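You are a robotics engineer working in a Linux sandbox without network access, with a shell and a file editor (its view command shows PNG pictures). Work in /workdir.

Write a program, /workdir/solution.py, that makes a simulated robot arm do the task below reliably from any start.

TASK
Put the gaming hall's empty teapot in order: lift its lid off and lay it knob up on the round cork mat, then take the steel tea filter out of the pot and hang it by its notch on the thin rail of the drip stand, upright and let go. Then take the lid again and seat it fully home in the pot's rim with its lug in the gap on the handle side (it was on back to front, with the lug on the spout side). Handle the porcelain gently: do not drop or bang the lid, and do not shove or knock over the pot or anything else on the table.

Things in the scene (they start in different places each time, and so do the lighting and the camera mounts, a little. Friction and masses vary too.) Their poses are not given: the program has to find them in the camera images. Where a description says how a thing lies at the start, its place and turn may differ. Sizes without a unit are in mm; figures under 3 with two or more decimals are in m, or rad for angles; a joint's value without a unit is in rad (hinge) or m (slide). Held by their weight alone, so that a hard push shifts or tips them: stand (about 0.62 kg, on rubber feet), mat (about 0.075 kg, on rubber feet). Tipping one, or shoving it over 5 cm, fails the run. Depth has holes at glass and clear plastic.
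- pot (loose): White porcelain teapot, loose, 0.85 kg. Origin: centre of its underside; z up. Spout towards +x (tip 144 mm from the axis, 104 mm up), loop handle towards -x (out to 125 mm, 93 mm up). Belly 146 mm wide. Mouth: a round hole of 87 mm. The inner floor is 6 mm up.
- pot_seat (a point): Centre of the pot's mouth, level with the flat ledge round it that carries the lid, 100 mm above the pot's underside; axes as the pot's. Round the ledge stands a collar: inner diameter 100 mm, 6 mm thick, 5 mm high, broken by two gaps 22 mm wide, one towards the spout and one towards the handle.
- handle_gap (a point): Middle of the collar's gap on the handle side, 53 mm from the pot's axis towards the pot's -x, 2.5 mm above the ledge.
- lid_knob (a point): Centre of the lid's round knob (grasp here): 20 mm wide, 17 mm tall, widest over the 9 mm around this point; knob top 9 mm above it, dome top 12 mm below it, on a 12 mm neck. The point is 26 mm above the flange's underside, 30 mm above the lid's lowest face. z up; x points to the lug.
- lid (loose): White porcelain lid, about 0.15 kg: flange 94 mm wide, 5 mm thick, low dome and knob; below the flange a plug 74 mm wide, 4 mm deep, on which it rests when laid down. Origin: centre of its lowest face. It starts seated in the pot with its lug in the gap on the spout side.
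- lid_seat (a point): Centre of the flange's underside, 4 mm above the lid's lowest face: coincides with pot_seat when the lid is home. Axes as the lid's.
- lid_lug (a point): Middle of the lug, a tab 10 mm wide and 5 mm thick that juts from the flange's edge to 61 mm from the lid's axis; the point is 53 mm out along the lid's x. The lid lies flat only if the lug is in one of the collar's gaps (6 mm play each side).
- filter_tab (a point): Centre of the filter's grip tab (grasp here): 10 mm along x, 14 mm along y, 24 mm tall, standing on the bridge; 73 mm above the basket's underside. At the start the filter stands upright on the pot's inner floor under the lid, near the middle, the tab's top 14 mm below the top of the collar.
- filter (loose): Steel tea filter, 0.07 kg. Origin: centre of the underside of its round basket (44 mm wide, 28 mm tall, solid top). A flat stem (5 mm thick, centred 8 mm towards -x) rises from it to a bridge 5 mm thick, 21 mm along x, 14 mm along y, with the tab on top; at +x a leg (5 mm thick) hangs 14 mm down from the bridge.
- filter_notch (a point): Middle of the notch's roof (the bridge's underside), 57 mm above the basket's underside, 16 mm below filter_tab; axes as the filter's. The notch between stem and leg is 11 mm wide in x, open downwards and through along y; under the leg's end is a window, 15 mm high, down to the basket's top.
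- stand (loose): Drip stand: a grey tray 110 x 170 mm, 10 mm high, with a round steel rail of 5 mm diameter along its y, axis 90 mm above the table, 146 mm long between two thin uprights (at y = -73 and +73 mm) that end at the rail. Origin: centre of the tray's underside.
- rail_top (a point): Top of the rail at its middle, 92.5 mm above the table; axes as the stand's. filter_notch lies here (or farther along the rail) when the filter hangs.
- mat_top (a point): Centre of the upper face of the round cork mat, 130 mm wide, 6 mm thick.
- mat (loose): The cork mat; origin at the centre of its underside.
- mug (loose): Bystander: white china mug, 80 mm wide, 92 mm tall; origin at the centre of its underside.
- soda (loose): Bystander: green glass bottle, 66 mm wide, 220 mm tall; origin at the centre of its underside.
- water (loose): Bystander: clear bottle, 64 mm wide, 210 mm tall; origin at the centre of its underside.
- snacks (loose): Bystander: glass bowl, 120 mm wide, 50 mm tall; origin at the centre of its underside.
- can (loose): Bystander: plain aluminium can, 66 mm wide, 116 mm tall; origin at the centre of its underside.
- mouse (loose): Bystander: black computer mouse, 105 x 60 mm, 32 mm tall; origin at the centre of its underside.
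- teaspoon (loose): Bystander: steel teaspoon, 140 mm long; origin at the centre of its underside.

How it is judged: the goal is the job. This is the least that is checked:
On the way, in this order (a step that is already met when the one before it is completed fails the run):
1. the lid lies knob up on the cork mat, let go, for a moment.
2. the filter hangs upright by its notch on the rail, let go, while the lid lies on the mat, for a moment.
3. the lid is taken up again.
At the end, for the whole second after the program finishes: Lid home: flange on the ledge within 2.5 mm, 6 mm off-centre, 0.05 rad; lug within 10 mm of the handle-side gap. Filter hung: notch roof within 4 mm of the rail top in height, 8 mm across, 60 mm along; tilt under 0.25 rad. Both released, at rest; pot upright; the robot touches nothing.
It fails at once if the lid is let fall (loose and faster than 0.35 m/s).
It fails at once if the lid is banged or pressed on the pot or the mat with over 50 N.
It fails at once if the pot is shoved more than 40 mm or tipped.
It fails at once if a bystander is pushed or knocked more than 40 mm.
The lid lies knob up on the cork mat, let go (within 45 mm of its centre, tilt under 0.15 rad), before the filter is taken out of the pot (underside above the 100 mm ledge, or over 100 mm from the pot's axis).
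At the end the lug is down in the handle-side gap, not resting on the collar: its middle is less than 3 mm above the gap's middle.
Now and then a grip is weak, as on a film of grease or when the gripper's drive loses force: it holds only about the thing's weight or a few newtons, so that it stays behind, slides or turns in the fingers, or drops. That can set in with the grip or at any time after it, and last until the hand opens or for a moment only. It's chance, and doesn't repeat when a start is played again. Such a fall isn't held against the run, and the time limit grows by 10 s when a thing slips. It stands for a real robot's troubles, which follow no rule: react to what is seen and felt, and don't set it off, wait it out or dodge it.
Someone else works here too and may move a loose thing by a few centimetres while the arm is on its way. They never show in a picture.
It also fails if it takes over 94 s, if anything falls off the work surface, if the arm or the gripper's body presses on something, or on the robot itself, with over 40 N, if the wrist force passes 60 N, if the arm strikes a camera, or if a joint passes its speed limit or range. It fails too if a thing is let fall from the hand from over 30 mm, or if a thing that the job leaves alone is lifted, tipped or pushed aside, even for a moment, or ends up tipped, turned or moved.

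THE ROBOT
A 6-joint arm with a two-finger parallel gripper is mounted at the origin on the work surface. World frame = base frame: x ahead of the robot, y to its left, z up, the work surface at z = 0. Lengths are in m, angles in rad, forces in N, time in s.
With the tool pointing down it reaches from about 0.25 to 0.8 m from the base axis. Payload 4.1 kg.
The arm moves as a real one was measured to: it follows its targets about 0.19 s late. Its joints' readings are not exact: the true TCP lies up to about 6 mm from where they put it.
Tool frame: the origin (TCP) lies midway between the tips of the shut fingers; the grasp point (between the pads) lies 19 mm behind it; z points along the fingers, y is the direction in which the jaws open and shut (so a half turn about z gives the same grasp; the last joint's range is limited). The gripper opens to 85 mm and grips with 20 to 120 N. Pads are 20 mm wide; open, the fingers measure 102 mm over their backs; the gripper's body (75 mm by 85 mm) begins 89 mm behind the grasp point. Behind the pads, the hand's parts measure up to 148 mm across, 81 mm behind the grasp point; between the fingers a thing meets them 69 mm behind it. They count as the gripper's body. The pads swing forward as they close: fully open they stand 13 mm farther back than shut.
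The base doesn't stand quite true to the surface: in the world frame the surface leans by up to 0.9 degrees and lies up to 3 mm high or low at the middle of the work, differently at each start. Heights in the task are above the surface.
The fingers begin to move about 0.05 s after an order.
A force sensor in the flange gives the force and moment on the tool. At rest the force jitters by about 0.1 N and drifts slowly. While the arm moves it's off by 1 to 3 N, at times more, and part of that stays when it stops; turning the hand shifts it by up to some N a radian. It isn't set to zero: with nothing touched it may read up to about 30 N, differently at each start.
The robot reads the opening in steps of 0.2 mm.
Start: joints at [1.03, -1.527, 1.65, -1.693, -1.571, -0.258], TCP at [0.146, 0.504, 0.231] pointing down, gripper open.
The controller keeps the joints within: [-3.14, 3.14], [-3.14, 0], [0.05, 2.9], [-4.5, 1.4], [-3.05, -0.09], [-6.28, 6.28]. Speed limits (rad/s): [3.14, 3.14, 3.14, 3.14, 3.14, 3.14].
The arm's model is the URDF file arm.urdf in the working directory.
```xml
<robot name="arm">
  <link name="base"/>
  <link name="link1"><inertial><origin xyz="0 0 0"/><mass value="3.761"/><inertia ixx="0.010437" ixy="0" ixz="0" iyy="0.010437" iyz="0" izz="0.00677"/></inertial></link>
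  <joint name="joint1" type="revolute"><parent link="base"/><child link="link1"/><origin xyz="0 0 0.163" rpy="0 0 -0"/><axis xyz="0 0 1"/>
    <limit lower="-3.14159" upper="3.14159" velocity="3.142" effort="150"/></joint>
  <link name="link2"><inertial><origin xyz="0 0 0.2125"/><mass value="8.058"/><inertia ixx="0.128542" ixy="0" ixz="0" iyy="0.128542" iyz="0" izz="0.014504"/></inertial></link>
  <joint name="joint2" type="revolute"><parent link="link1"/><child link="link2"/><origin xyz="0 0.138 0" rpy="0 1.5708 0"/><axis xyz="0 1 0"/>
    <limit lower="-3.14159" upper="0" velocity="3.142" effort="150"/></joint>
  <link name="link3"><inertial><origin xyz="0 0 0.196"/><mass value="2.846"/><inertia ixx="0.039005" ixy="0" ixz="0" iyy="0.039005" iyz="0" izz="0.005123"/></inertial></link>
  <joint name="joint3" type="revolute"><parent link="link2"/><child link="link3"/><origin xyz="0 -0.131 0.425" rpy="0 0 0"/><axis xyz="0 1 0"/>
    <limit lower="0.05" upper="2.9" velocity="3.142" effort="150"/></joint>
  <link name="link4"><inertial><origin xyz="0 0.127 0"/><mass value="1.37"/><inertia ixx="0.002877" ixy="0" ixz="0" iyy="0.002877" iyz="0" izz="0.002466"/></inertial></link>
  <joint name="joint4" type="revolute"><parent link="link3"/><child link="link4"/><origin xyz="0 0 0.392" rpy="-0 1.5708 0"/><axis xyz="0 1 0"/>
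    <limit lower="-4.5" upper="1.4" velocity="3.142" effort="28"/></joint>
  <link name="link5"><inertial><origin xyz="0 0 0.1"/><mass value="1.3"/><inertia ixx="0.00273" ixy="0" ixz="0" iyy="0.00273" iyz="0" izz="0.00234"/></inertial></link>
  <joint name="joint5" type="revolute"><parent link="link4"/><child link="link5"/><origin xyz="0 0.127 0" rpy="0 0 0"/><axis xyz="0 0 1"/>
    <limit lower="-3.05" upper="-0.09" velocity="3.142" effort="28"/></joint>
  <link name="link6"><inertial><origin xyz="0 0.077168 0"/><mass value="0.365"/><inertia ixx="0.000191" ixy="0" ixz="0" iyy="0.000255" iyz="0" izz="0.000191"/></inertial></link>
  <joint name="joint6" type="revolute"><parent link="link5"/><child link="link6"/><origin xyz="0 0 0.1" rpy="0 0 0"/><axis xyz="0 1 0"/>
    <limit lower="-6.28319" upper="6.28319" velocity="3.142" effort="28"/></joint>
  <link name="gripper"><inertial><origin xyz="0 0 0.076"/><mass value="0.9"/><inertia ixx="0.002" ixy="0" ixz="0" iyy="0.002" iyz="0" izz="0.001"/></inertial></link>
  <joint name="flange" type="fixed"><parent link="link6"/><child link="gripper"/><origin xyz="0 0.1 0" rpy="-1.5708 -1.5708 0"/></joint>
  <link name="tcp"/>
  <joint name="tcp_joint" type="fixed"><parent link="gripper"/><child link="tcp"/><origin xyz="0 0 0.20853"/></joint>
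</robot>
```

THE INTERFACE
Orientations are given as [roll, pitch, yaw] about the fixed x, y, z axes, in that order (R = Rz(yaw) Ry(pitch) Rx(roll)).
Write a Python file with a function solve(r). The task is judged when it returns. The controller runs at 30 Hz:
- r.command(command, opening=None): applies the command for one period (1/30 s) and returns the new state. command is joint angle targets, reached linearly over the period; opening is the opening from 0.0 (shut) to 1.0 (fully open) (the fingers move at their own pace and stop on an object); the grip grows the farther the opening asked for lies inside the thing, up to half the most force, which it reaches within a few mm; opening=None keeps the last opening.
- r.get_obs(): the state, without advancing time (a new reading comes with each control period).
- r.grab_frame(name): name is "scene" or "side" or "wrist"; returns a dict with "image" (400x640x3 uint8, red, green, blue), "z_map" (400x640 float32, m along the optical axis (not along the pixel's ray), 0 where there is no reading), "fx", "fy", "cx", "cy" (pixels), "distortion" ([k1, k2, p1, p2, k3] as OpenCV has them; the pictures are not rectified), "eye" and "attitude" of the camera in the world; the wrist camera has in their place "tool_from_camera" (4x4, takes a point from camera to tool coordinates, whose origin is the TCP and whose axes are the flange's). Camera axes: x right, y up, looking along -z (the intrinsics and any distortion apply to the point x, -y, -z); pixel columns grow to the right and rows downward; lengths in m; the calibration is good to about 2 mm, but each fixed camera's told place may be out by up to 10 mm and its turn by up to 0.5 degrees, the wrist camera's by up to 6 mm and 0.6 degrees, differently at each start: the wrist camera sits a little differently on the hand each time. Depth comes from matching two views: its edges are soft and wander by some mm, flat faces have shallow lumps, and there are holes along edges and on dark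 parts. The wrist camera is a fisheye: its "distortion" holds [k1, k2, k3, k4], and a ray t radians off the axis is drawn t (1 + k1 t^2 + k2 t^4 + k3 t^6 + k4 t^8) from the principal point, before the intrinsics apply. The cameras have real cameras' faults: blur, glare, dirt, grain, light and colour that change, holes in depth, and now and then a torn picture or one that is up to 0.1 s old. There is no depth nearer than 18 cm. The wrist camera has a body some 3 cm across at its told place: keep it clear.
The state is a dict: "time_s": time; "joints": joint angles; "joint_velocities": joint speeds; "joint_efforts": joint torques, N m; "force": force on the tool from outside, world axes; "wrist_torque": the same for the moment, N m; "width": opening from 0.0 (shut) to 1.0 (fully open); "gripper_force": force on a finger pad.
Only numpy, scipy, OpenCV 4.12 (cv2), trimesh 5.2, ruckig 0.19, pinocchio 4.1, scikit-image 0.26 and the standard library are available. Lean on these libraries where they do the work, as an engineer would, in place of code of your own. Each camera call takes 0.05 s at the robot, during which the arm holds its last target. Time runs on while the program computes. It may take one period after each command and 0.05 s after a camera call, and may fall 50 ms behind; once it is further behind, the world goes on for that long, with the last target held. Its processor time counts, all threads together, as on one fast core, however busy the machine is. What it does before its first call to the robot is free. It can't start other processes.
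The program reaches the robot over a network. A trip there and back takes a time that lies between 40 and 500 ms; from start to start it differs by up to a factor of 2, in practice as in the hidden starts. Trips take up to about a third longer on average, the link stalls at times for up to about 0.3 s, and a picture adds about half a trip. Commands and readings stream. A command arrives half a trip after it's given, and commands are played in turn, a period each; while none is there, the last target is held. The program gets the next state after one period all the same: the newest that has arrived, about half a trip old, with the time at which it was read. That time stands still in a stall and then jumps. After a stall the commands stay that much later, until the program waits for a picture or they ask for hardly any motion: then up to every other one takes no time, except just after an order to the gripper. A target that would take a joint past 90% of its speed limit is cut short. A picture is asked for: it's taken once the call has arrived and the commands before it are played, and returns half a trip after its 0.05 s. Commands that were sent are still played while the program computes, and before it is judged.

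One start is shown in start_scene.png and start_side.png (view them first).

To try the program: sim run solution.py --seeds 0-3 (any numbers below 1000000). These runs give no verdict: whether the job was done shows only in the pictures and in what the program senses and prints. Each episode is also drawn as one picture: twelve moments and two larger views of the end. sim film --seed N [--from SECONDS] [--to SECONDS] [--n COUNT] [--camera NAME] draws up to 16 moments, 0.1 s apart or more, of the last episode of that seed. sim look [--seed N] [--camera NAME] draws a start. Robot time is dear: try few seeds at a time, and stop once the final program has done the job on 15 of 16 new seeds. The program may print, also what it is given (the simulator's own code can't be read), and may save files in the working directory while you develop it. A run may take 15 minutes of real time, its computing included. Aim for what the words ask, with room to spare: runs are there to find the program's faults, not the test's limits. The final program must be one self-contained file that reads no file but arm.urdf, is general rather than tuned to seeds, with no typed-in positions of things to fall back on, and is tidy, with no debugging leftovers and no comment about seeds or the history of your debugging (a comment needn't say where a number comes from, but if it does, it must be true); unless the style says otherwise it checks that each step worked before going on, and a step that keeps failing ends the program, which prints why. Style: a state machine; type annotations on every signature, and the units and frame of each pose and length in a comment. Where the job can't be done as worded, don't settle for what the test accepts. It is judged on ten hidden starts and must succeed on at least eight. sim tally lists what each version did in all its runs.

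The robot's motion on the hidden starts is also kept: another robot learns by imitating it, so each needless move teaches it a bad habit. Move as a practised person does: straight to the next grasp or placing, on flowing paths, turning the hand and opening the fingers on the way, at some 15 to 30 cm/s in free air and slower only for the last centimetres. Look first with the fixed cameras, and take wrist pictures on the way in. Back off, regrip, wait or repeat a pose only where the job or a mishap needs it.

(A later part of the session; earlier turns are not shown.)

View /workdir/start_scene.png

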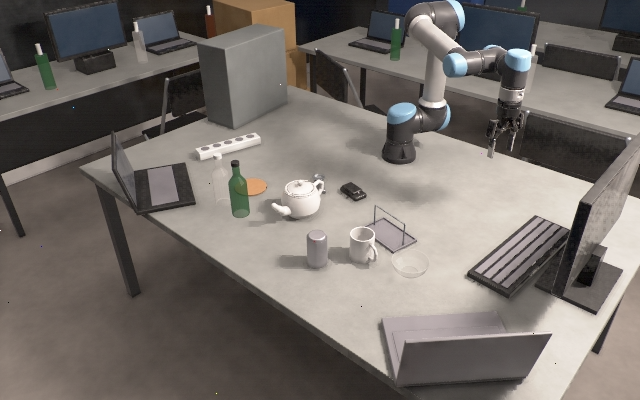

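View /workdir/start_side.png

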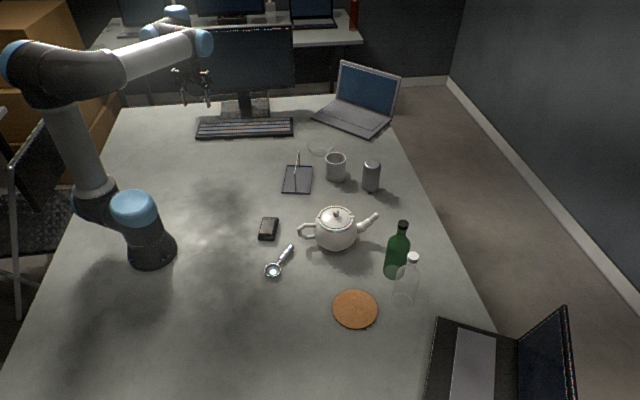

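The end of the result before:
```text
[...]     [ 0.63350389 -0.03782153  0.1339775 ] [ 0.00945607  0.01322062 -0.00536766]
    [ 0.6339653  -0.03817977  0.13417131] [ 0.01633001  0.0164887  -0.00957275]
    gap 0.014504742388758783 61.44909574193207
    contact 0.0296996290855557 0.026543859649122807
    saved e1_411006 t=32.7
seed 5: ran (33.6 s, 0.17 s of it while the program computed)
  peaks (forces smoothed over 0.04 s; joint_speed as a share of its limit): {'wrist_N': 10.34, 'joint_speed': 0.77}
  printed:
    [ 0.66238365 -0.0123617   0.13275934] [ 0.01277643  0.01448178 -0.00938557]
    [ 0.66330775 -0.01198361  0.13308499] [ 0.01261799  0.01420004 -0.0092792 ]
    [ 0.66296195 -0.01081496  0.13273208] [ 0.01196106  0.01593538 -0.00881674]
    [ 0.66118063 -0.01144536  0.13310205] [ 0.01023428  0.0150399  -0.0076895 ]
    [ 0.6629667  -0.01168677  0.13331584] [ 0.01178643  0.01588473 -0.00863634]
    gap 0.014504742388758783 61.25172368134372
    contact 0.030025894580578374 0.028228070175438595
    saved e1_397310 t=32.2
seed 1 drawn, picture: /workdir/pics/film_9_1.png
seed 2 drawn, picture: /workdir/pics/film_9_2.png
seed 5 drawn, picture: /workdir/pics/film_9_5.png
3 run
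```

```bash
cd /workdir; cat > load.py <<'E'
import os,lib,glob,pickle,time
for _f in sorted(glob.glob('src/[ab]_*.py')): exec(open(_f).read())
def load(fn):
    d=pickle.load(open(fn,'rb'));W=[f for f in d['frames'] if f['name']=='wrist'];ln=Lens(W[0]['f']);mt=calibrate_wrist(ln,W[0]['f'])
    V=[]
    for w in W:
        T=lib.fk(w['after']['joints']);v=View(ln,w['f']['image'],w['f']['z_map'],T@mt);v.tool=T;v.t=w['after']['time_s'];v.gap=w['after']['width']*.085;v.hand=np.r_[T[:3,3],np.arctan2(T[1,0],T[0,0])];V.append(v)
    d['mt']=mt
    return d,V
def bright(v,crop=None):
    im=v.image[...,::-1].astype(float)
    if crop: im=im[crop]
    return (np.clip(im/np.percentile(im,99),0,1)**.7*255).astype(np.uint8)
def zimg(v):
    P=(v.lens.rays*v.depth[...,None])@v.mount[:3,:3].T+v.mount[:3,3];P[v.depth==0]=np.nan;return P
def grid(ims,c,fn='m.png'):
    ims=list(ims)
    while len(ims)%c: ims.append(ims[0]*0)
    cv2.imwrite(fn,np.vstack([np.hstack(ims[i:i+c]) for i in range(0,len(ims),c)]))
E
cat > v4.py <<'E'
exec(open('load.py').read())
d,V=load('data/e1_411006.pkl');print(len(V))
ims=[]
for i in [2,5,7,8,9,11,12,15,16,17]: ims+=[bright(V[i]),lib.cm(zimg(V[i])[...,2],-.01,.15)]
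grid(ims[:12],4);grid(ims[12:],2,'m2.png')
E
python v4.py
```

View /workdir/m.png

View /workdir/m2.png

```text
18
```

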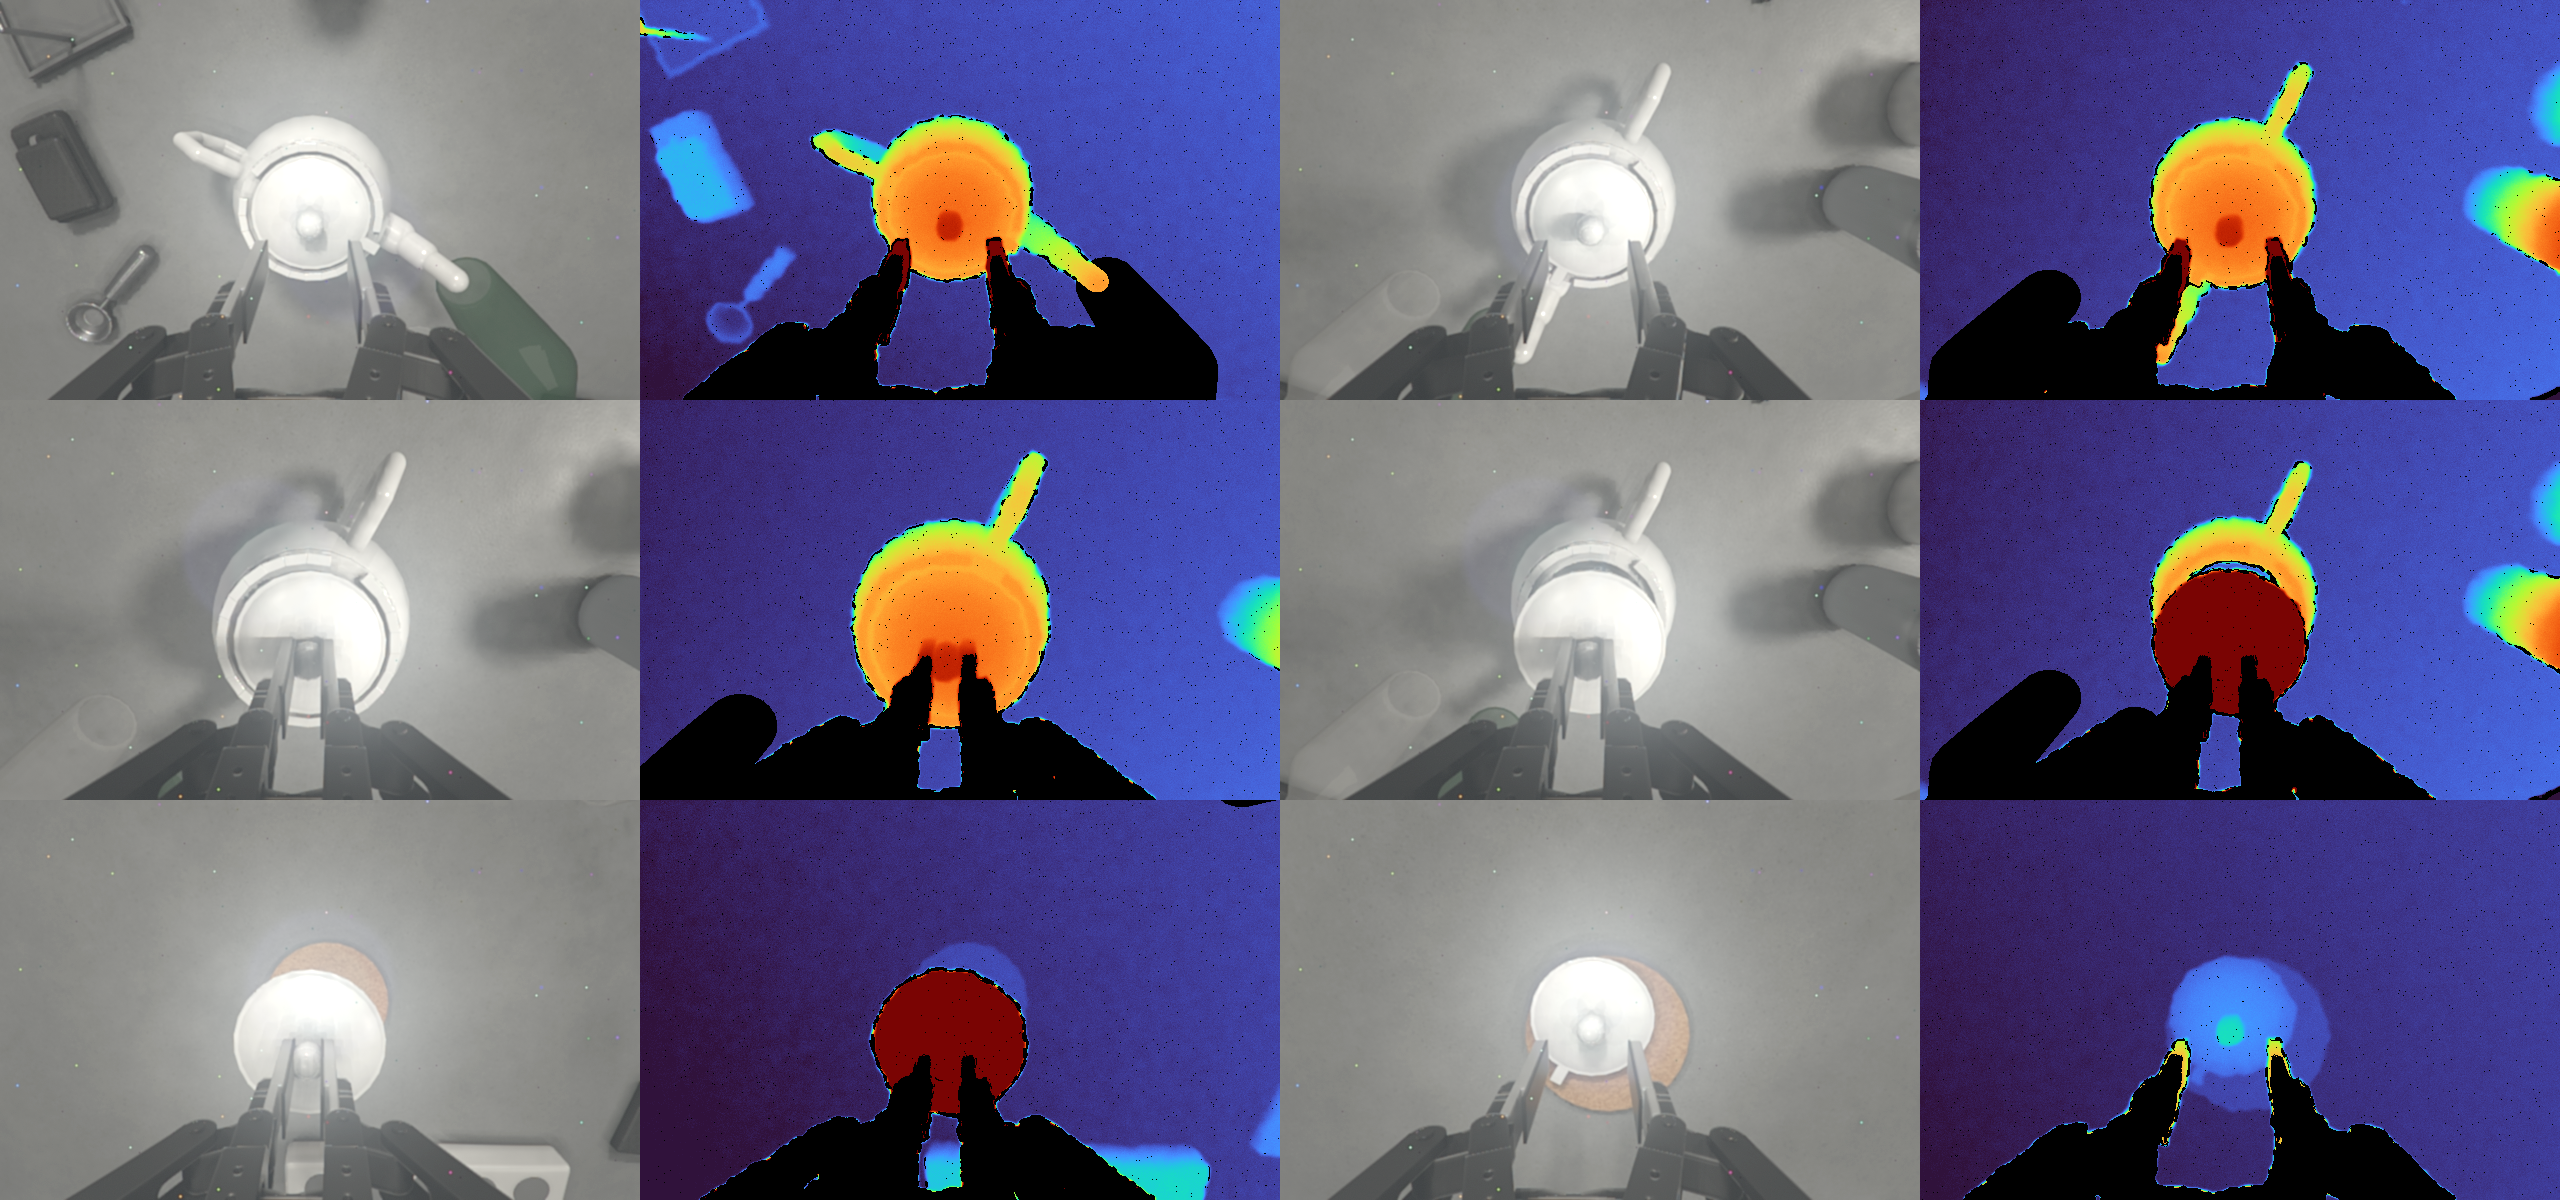

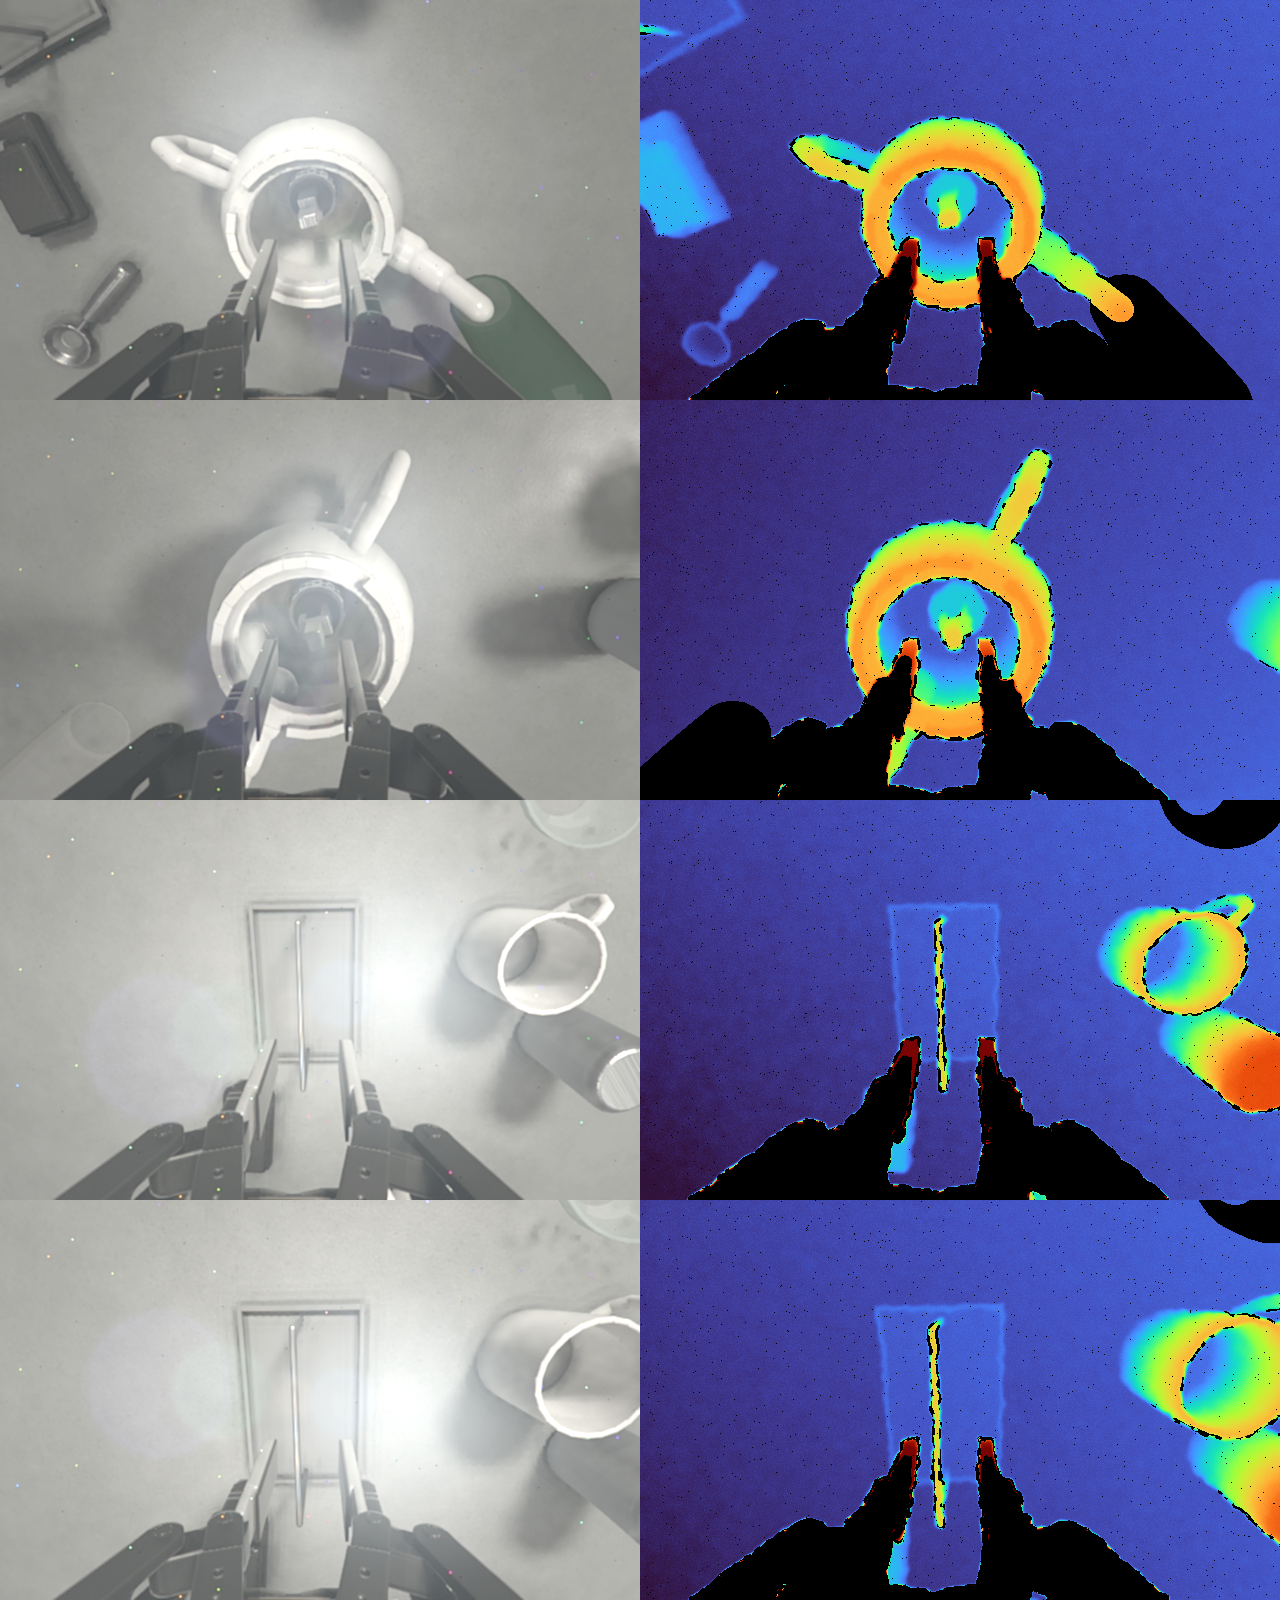

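```bash
cd /workdir; cat > v5.py <<'E'
exec(open('load.py').read())
ims=[]
for fn in sorted(glob.glob('data/e1_*')):
  d,V=load(fn);a=[];b=[]
  for i in [12,13,14,15]:
    c=np.s_[165:255,270:360]
    up=lambda x:cv2.resize(x,None,fx=4,fy=4,interpolation=cv2.INTER_NEAREST)
    a.append(up(bright(V[i],c)));b.append(up(lib.cm(zimg(V[i])[...,2],0,.1)[c]))
  ims+=a+b
grid(ims,4)
d,V=load('data/e1_411006.pkl')
i0=d['frames'][12]['i']
for q,op,o in d['log'][i0+60:i0+110]:
    print('%.3f cmd %.2f meas %.2f F'%(o['time_s'],lib.fk(q)[2,3]*1e3,lib.fk(o['joints'])[2,3]*1e3),o['force'].round(1),'%.2f %.1f %.1f'%(op,o['width']*85,o['gripper_force']))
i0=d['frames'][8]['i']
for q,op,o in d['log'][i0-3:i0+22]:
    print('%.3f cmd %.2f meas %.2f F'%(o['time_s'],lib.fk(q)[2,3]*1e3,lib.fk(o['joints'])[2,3]*1e3),o['force'].round(1),'%.2f %.1f %.1f'%(op,o['width']*85,o['gripper_force']))
i0=d['frames'][9]['i']
for q,op,o in d['log'][i0+20:i0+100:2]:
    print('%.3f cmd %.2f meas %.2f F'%(o['time_s'],lib.fk(q)[2,3]*1e3,lib.fk(o['joints'])[2,3]*1e3),o['force'].round(1),o['wrist_torque'].round(2),'%.2f %.1f %.1f'%(op,o['width']*85,o['gripper_force']))
E
python v5.py
```

View /workdir/m.png

```text
19.575 cmd 23.52 meas 26.50 F [ -0.7  -2.7 -14. ] 0.06 14.5 61.0
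19.608 cmd 23.24 meas 26.23 F [ -0.8  -3.1 -13.6] 0.06 14.5 61.0
19.642 cmd 22.96 meas 25.95 F [ -0.7  -3.  -13.9] 0.06 14.5 61.0
19.675 cmd 22.68 meas 25.69 F [ -0.9  -3.4 -13. ] 0.06 14.5 61.1
19.708 cmd 22.40 meas 25.46 F [ -0.8  -4.1 -11.5] 0.06 14.5 61.2
19.742 cmd 22.12 meas 25.27 F [-1.  -4.  -9.6] 0.06 14.5 61.3
19.775 cmd 25.27 meas 25.15 F [-2.3 -0.6 -1.8] 0.06 14.5 62.0
19.808 cmd 25.27 meas 25.09 F [-4.1  1.7  2.8] 0.06 14.5 62.5
19.842 cmd 25.27 meas 25.03 F [-4.   1.4  5.9] 0.06 14.5 62.7
19.875 cmd 25.27 meas 24.98 F [-4.7  2.9  9.4] 0.06 14.5 63.0
19.908 cmd 25.27 meas 24.93 F [-5.2  3.4 12.6] 0.06 14.5 63.4
19.942 cmd 25.27 meas 24.87 F [-5.7  5.2 16.5] 0.06 14.5 63.7
19.975 cmd 25.27 meas 24.82 F [-6.2  5.4 20.4] 0.06 14.5 64.0
20.008 cmd 25.27 meas 24.88 F [-5.9  4.5 16.1] 0.06 14.5 63.7
20.042 cmd 25.27 meas 25.00 F [-3.7  1.4  6.1] 0.06 14.5 62.8
20.075 cmd 25.27 meas 25.10 F [-1.4 -1.8 -1.7] 0.06 14.5 62.1
20.108 cmd 25.27 meas 25.17 F [-0.4 -3.7 -6.9] 0.06 14.5 61.6
20.142 cmd 25.27 meas 25.22 F [ 0.7 -4.2 -8.8] 0.06 14.5 61.5
20.175 cmd 25.27 meas 25.27 F [  0.2  -4.3 -10.3] 0.06 14.5 61.3
20.208 cmd 25.27 meas 25.29 F [ -0.1  -4.  -10.7] 0.06 14.5 61.3
20.242 cmd 25.27 meas 25.32 F [ -0.1  -4.  -11.3] 0.06 14.5 61.3
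20.275 cmd 25.27 meas 25.34 F [  0.1  -3.8 -11.5] 0.53 14.5 61.2
20.308 cmd 25.27 meas 25.36 F [  0.   -3.9 -11.4] 0.53 14.5 61.2
20.342 cmd 25.27 meas 25.38 F [ -0.1  -4.3 -11.9] 0.53 14.5 61.2
20.375 cmd 25.27 meas 25.35 F [ -0.1  -3.  -14.1] 0.53 17.0 30.3
20.408 cmd 25.27 meas 25.25 F [ -0.2  -3.2 -13.4] 0.53 21.6 0.0
20.442 cmd 25.27 meas 25.24 F [ -0.5  -3.2 -12.9] 0.53 26.6 0.0
20.475 cmd 25.27 meas 25.25 F [ -0.4  -3.4 -13. ] 0.53 31.5 0.0
20.508 cmd 25.27 meas 25.25 F [ -0.5  -3.1 -13.3] 0.53 36.6 0.0
20.542 cmd 25.27 meas 25.26 F [  0.   -3.3 -13.3] 0.53 41.5 0.0
20.575 cmd 25.27 meas 25.26 F [ -0.2  -3.2 -13.3] 0.53 44.5 0.0
20.608 cmd 25.27 meas 25.26 F [ -0.3  -3.2 -13.1] 0.53 45.0 0.0
20.642 cmd 25.27 meas 25.27 F [ -0.4  -3.4 -13.3] 0.53 45.0 0.0
20.675 cmd 25.27 meas 25.27 F [ -0.5  -3.2 -13.4] 0.53 45.0 0.0
20.708 cmd 25.27 meas 25.27 F [ -0.3  -3.2 -13.3] 0.53 45.0 0.0
20.742 cmd 25.27 meas 25.26 F [ -0.7  -3.4 -13. ] 0.53 45.0 0.0
20.775 cmd 25.27 meas 25.27 F [ -0.7  -3.  -13.3] 0.53 45.0 0.0
20.808 cmd 25.27 meas 25.27 F [ -0.7  -3.4 -13.2] 0.53 45.0 0.0
20.842 cmd 25.27 meas 25.27 F [ -0.3  -3.5 -13.3] 0.53 45.0 0.0
20.875 cmd 25.29 meas 25.27 F [ -0.2  -3.  -13.2] 0.53 45.0 0.0
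20.908 cmd 25.46 meas 25.27 F [ -0.6  -3.3 -13.1] 0.53 45.0 0.0
20.942 cmd 25.90 meas 25.27 F [ -0.6  -3.2 -13.4] 0.53 45.0 0.0
20.975 cmd 26.72 meas 25.27 F [ -0.4  -3.1 -13.2] 0.53 45.0 0.0
21.008 cmd 28.02 meas 25.28 F [ -0.3  -3.2 -13.1] 0.53 45.0 0.0
21.042 cmd 29.84 meas 25.33 F [ -0.5  -2.8 -13.2] 0.53 45.0 0.0
21.075 cmd 32.21 meas 25.44 F [ -0.1  -2.9 -13.3] 0.53 45.0 0.0
21.108 cmd 35.10 meas 25.72 F [ -0.3  -2.8 -13.4] 0.53 45.0 0.0
21.142 cmd 38.47 meas 26.23 F [ -0.4  -3.1 -13.7] 0.53 45.0 0.0
21.175 cmd 42.23 meas 27.03 F [ -0.9  -3.1 -13.2] 0.53 45.0 0.0
21.208 cmd 46.25 meas 28.18 F [ -1.   -3.4 -12.9] 0.53 45.0 0.0
11.042 cmd 119.12 meas 119.36 F [ -0.9  -1.2 -12.4] 0.53 45.0 0.0
11.075 cmd 119.12 meas 119.29 F [ -0.7  -1.4 -12.4] 0.53 45.0 0.0
11.108 cmd 119.12 meas 119.24 F [ -0.9  -1.3 -12.2] 0.53 45.0 0.0
11.275 cmd 119.12 meas 119.14 F [ -1.1  -1.2 -12. ] 0.06 45.0 0.0
11.308 cmd 119.12 meas 119.14 F [ -0.9  -1.5 -11.9] 0.06 45.0 0.0
11.342 cmd 119.12 meas 119.13 F [ -1.   -1.4 -12.6] 0.06 45.0 0.0
11.375 cmd 119.12 meas 119.14 F [ -1.   -1.4 -12.5] 0.06 41.5 0.0
11.408 cmd 119.12 meas 119.13 F [ -1.   -1.3 -12.3] 0.06 36.6 0.0
11.442 cmd 119.12 meas 119.13 F [ -1.   -1.8 -12.6] 0.06 31.7 0.0
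11.475 cmd 119.12 meas 119.12 F [ -1.3  -1.9 -12.2] 0.06 26.8 0.0
11.508 cmd 119.12 meas 119.12 F [ -1.1  -1.4 -12.2] 0.06 21.6 0.0
11.542 cmd 119.12 meas 119.20 F [-3.6 -0.5 -3.2] 0.06 17.0 28.0
11.575 cmd 119.12 meas 119.55 F [ -1.3  -1.3 -10. ] 0.06 14.5 61.3
11.608 cmd 119.12 meas 119.54 F [-1.9 -0.5 -8.2] 0.06 14.5 61.4
11.642 cmd 119.12 meas 119.54 F [-1.8 -0.3 -8.5] 0.06 14.5 61.4
11.675 cmd 119.12 meas 119.54 F [-2.1 -1.1 -8.2] 0.06 14.5 61.4
11.708 cmd 119.12 meas 119.54 F [-1.6 -1.  -8.4] 0.06 14.5 61.4
11.742 cmd 119.12 meas 119.54 F [-2.  -0.9 -8.4] 0.06 14.5 61.4
11.775 cmd 119.12 meas 119.54 F [-1.8 -0.5 -8.5] 0.06 14.5 61.4
11.808 cmd 119.12 meas 119.54 F [-1.6 -1.1 -8.8] 0.06 14.5 61.4
11.842 cmd 119.12 meas 119.54 F [-1.7 -0.6 -8.8] 0.06 14.5 61.4
11.875 cmd 119.12 meas 119.54 F [-1.4 -0.7 -8.4] 0.06 14.5 61.4
11.908 cmd 119.12 meas 119.54 F [-1.6 -0.5 -8.7] 0.06 14.5 61.4
11.942 cmd 119.12 meas 119.54 F [-1.7 -1.  -8.6] 0.06 14.5 61.4
11.975 cmd 119.12 meas 119.54 F [-1.3 -0.9 -8.4] 0.06 14.5 61.4
13.192 cmd 162.44 meas 142.32 F [ -1.2  -1.6 -14.9] [-0.19  0.04  0.02] 0.06 14.5 61.0
13.258 cmd 166.18 meas 148.50 F [ -1.3   0.6 -13.4] [-0.19  0.04  0.02] 0.06 14.5 61.0
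13.325 cmd 168.53 meas 154.35 F [ -0.8  -0.7 -14.1] [-0.21  0.05 -0.  ] 0.06 14.5 61.0
13.392 cmd 169.67 meas 159.41 F [ -0.9  -0.9 -14. ] [-0.18  0.05  0.02] 0.06 14.5 61.0
13.458 cmd 169.99 meas 163.41 F [ -1.4  -1.3 -13.5] [-0.18  0.03  0.02] 0.06 14.5 61.0
13.525 cmd 170.00 meas 166.22 F [ -1.2  -0.5 -13.6] [-0.18  0.05  0.02] 0.06 14.5 61.0
13.592 cmd 170.00 meas 167.96 F [ -1.9  -1.3 -14.4] [-0.19  0.04  0.  ] 0.06 14.5 61.0
13.658 cmd 170.00 meas 168.92 F [ -0.4  -0.2 -14.1] [-0.2   0.05  0.01] 0.06 14.5 61.0
13.725 cmd 170.00 meas 169.40 F [ -0.7  -0.6 -14.8] [-0.2   0.05  0.01] 0.06 14.5 61.0
13.792 cmd 170.00 meas 169.64 F [ -0.5  -1.  -14.9] [-0.21  0.06 -0.  ] 0.06 14.5 61.0
13.858 cmd 170.00 meas 169.78 F [ -0.3  -0.9 -14.8] [-0.2   0.06  0.01] 0.06 14.5 61.0
14.050 cmd 170.00 meas 169.85 F [  0.1  -0.5 -14.4] [-0.2   0.05  0.  ] 0.06 14.5 61.0
14.117 cmd 170.00 meas 169.87 F [ -0.5  -0.5 -15. ] [-0.2   0.07 -0.  ] 0.06 14.5 61.0
14.183 cmd 170.00 meas 169.87 F [ -0.3  -0.5 -14.8] [-0.18  0.05  0.  ] 0.06 14.5 61.0
14.250 cmd 170.00 meas 169.86 F [ -0.   -0.3 -14.6] [-0.15  0.02 -0.  ] 0.06 14.5 61.0
14.317 cmd 170.00 meas 169.85 F [  0.    1.2 -13.9] [-0.11 -0.    0.  ] 0.06 14.5 61.0
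14.383 cmd 170.00 meas 169.82 F [ -0.1   0.2 -14. ] [-0.07 -0.02  0.  ] 0.06 14.5 61.0
14.450 cmd 170.00 meas 169.84 F [ -0.3   0.2 -13.9] [-0.07 -0.02  0.02] 0.06 14.5 61.0
14.517 cmd 170.00 meas 169.86 F [ -0.4   0.7 -14.7] [-0.03 -0.04  0.01] 0.06 14.5 61.0
14.583 cmd 170.00 meas 169.89 F [ -0.7   1.9 -13.9] [-0.   -0.05  0.  ] 0.06 14.5 61.0
14.650 cmd 170.00 meas 169.95 F [ -0.3   1.2 -12.9] [-0.01 -0.04  0.  ] 0.06 14.5 61.0
14.717 cmd 170.00 meas 170.02 F [  1.2   1.1 -13.6] [-0.02 -0.    0.01] 0.06 14.5 61.0
14.783 cmd 170.00 meas 170.09 F [ -0.9  -0.2 -13.1] [-0.01  0.02 -0.01] 0.06 14.5 61.0
14.850 cmd 170.00 meas 170.14 F [  0.5   0.4 -14.8] [-0.04  0.06  0.  ] 0.06 14.5 61.0
14.917 cmd 170.00 meas 170.17 F [ -2.2  -0.8 -13.3] [-0.05  0.08 -0.01] 0.06 14.5 61.0
14.983 cmd 170.00 meas 170.16 F [ -2.   -1.9 -13.7] [-0.09  0.13 -0.01] 0.06 14.5 61.0
15.050 cmd 170.00 meas 170.12 F [  0.   -1.9 -13.4] [-0.1   0.17 -0.02] 0.06 14.5 61.0
15.117 cmd 170.00 meas 170.07 F [ -1.4  -1.9 -12.8] [-0.1   0.21 -0.05] 0.06 14.5 61.0
15.183 cmd 170.00 meas 170.03 F [ -1.   -0.7 -13.8] [-0.13  0.22 -0.03] 0.06 14.5 61.0
15.250 cmd 170.00 meas 170.03 F [ -2.4  -2.1 -14.8] [-0.12  0.26 -0.04] 0.06 14.5 61.0
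15.317 cmd 170.00 meas 169.95 F [ -2.   -3.2 -11.7] [-0.13  0.27 -0.05] 0.06 14.5 61.0
15.383 cmd 170.00 meas 169.91 F [ -1.1  -3.2 -12.9] [-0.14  0.28 -0.04] 0.06 14.5 61.0
15.450 cmd 170.00 meas 169.89 F [ -1.   -4.3 -12.5] [-0.12  0.28 -0.06] 0.06 14.5 61.0
15.517 cmd 170.00 meas 169.87 F [ -1.2  -4.2 -13.5] [-0.1   0.28 -0.05] 0.06 14.5 61.0
15.583 cmd 170.00 meas 169.86 F [ -0.8  -3.5 -14. ] [-0.07  0.26 -0.03] 0.06 14.5 61.0
15.650 cmd 170.00 meas 169.85 F [ -0.3  -3.2 -13.9] [-0.04  0.23 -0.04] 0.06 14.5 61.0
15.717 cmd 170.00 meas 169.85 F [ -0.   -3.9 -13.9] [ 0.01  0.2  -0.04] 0.06 14.5 61.0
15.783 cmd 170.00 meas 169.86 F [ -0.5  -2.8 -13.5] [ 0.04  0.17 -0.06] 0.06 14.5 61.0
15.850 cmd 170.00 meas 169.87 F [ -0.8  -2.5 -13.6] [ 0.04  0.16 -0.04] 0.06 14.5 61.0
15.917 cmd 170.00 meas 169.88 F [ -0.8  -1.9 -13.4] [ 0.05  0.16 -0.03] 0.06 14.5 61.0
```

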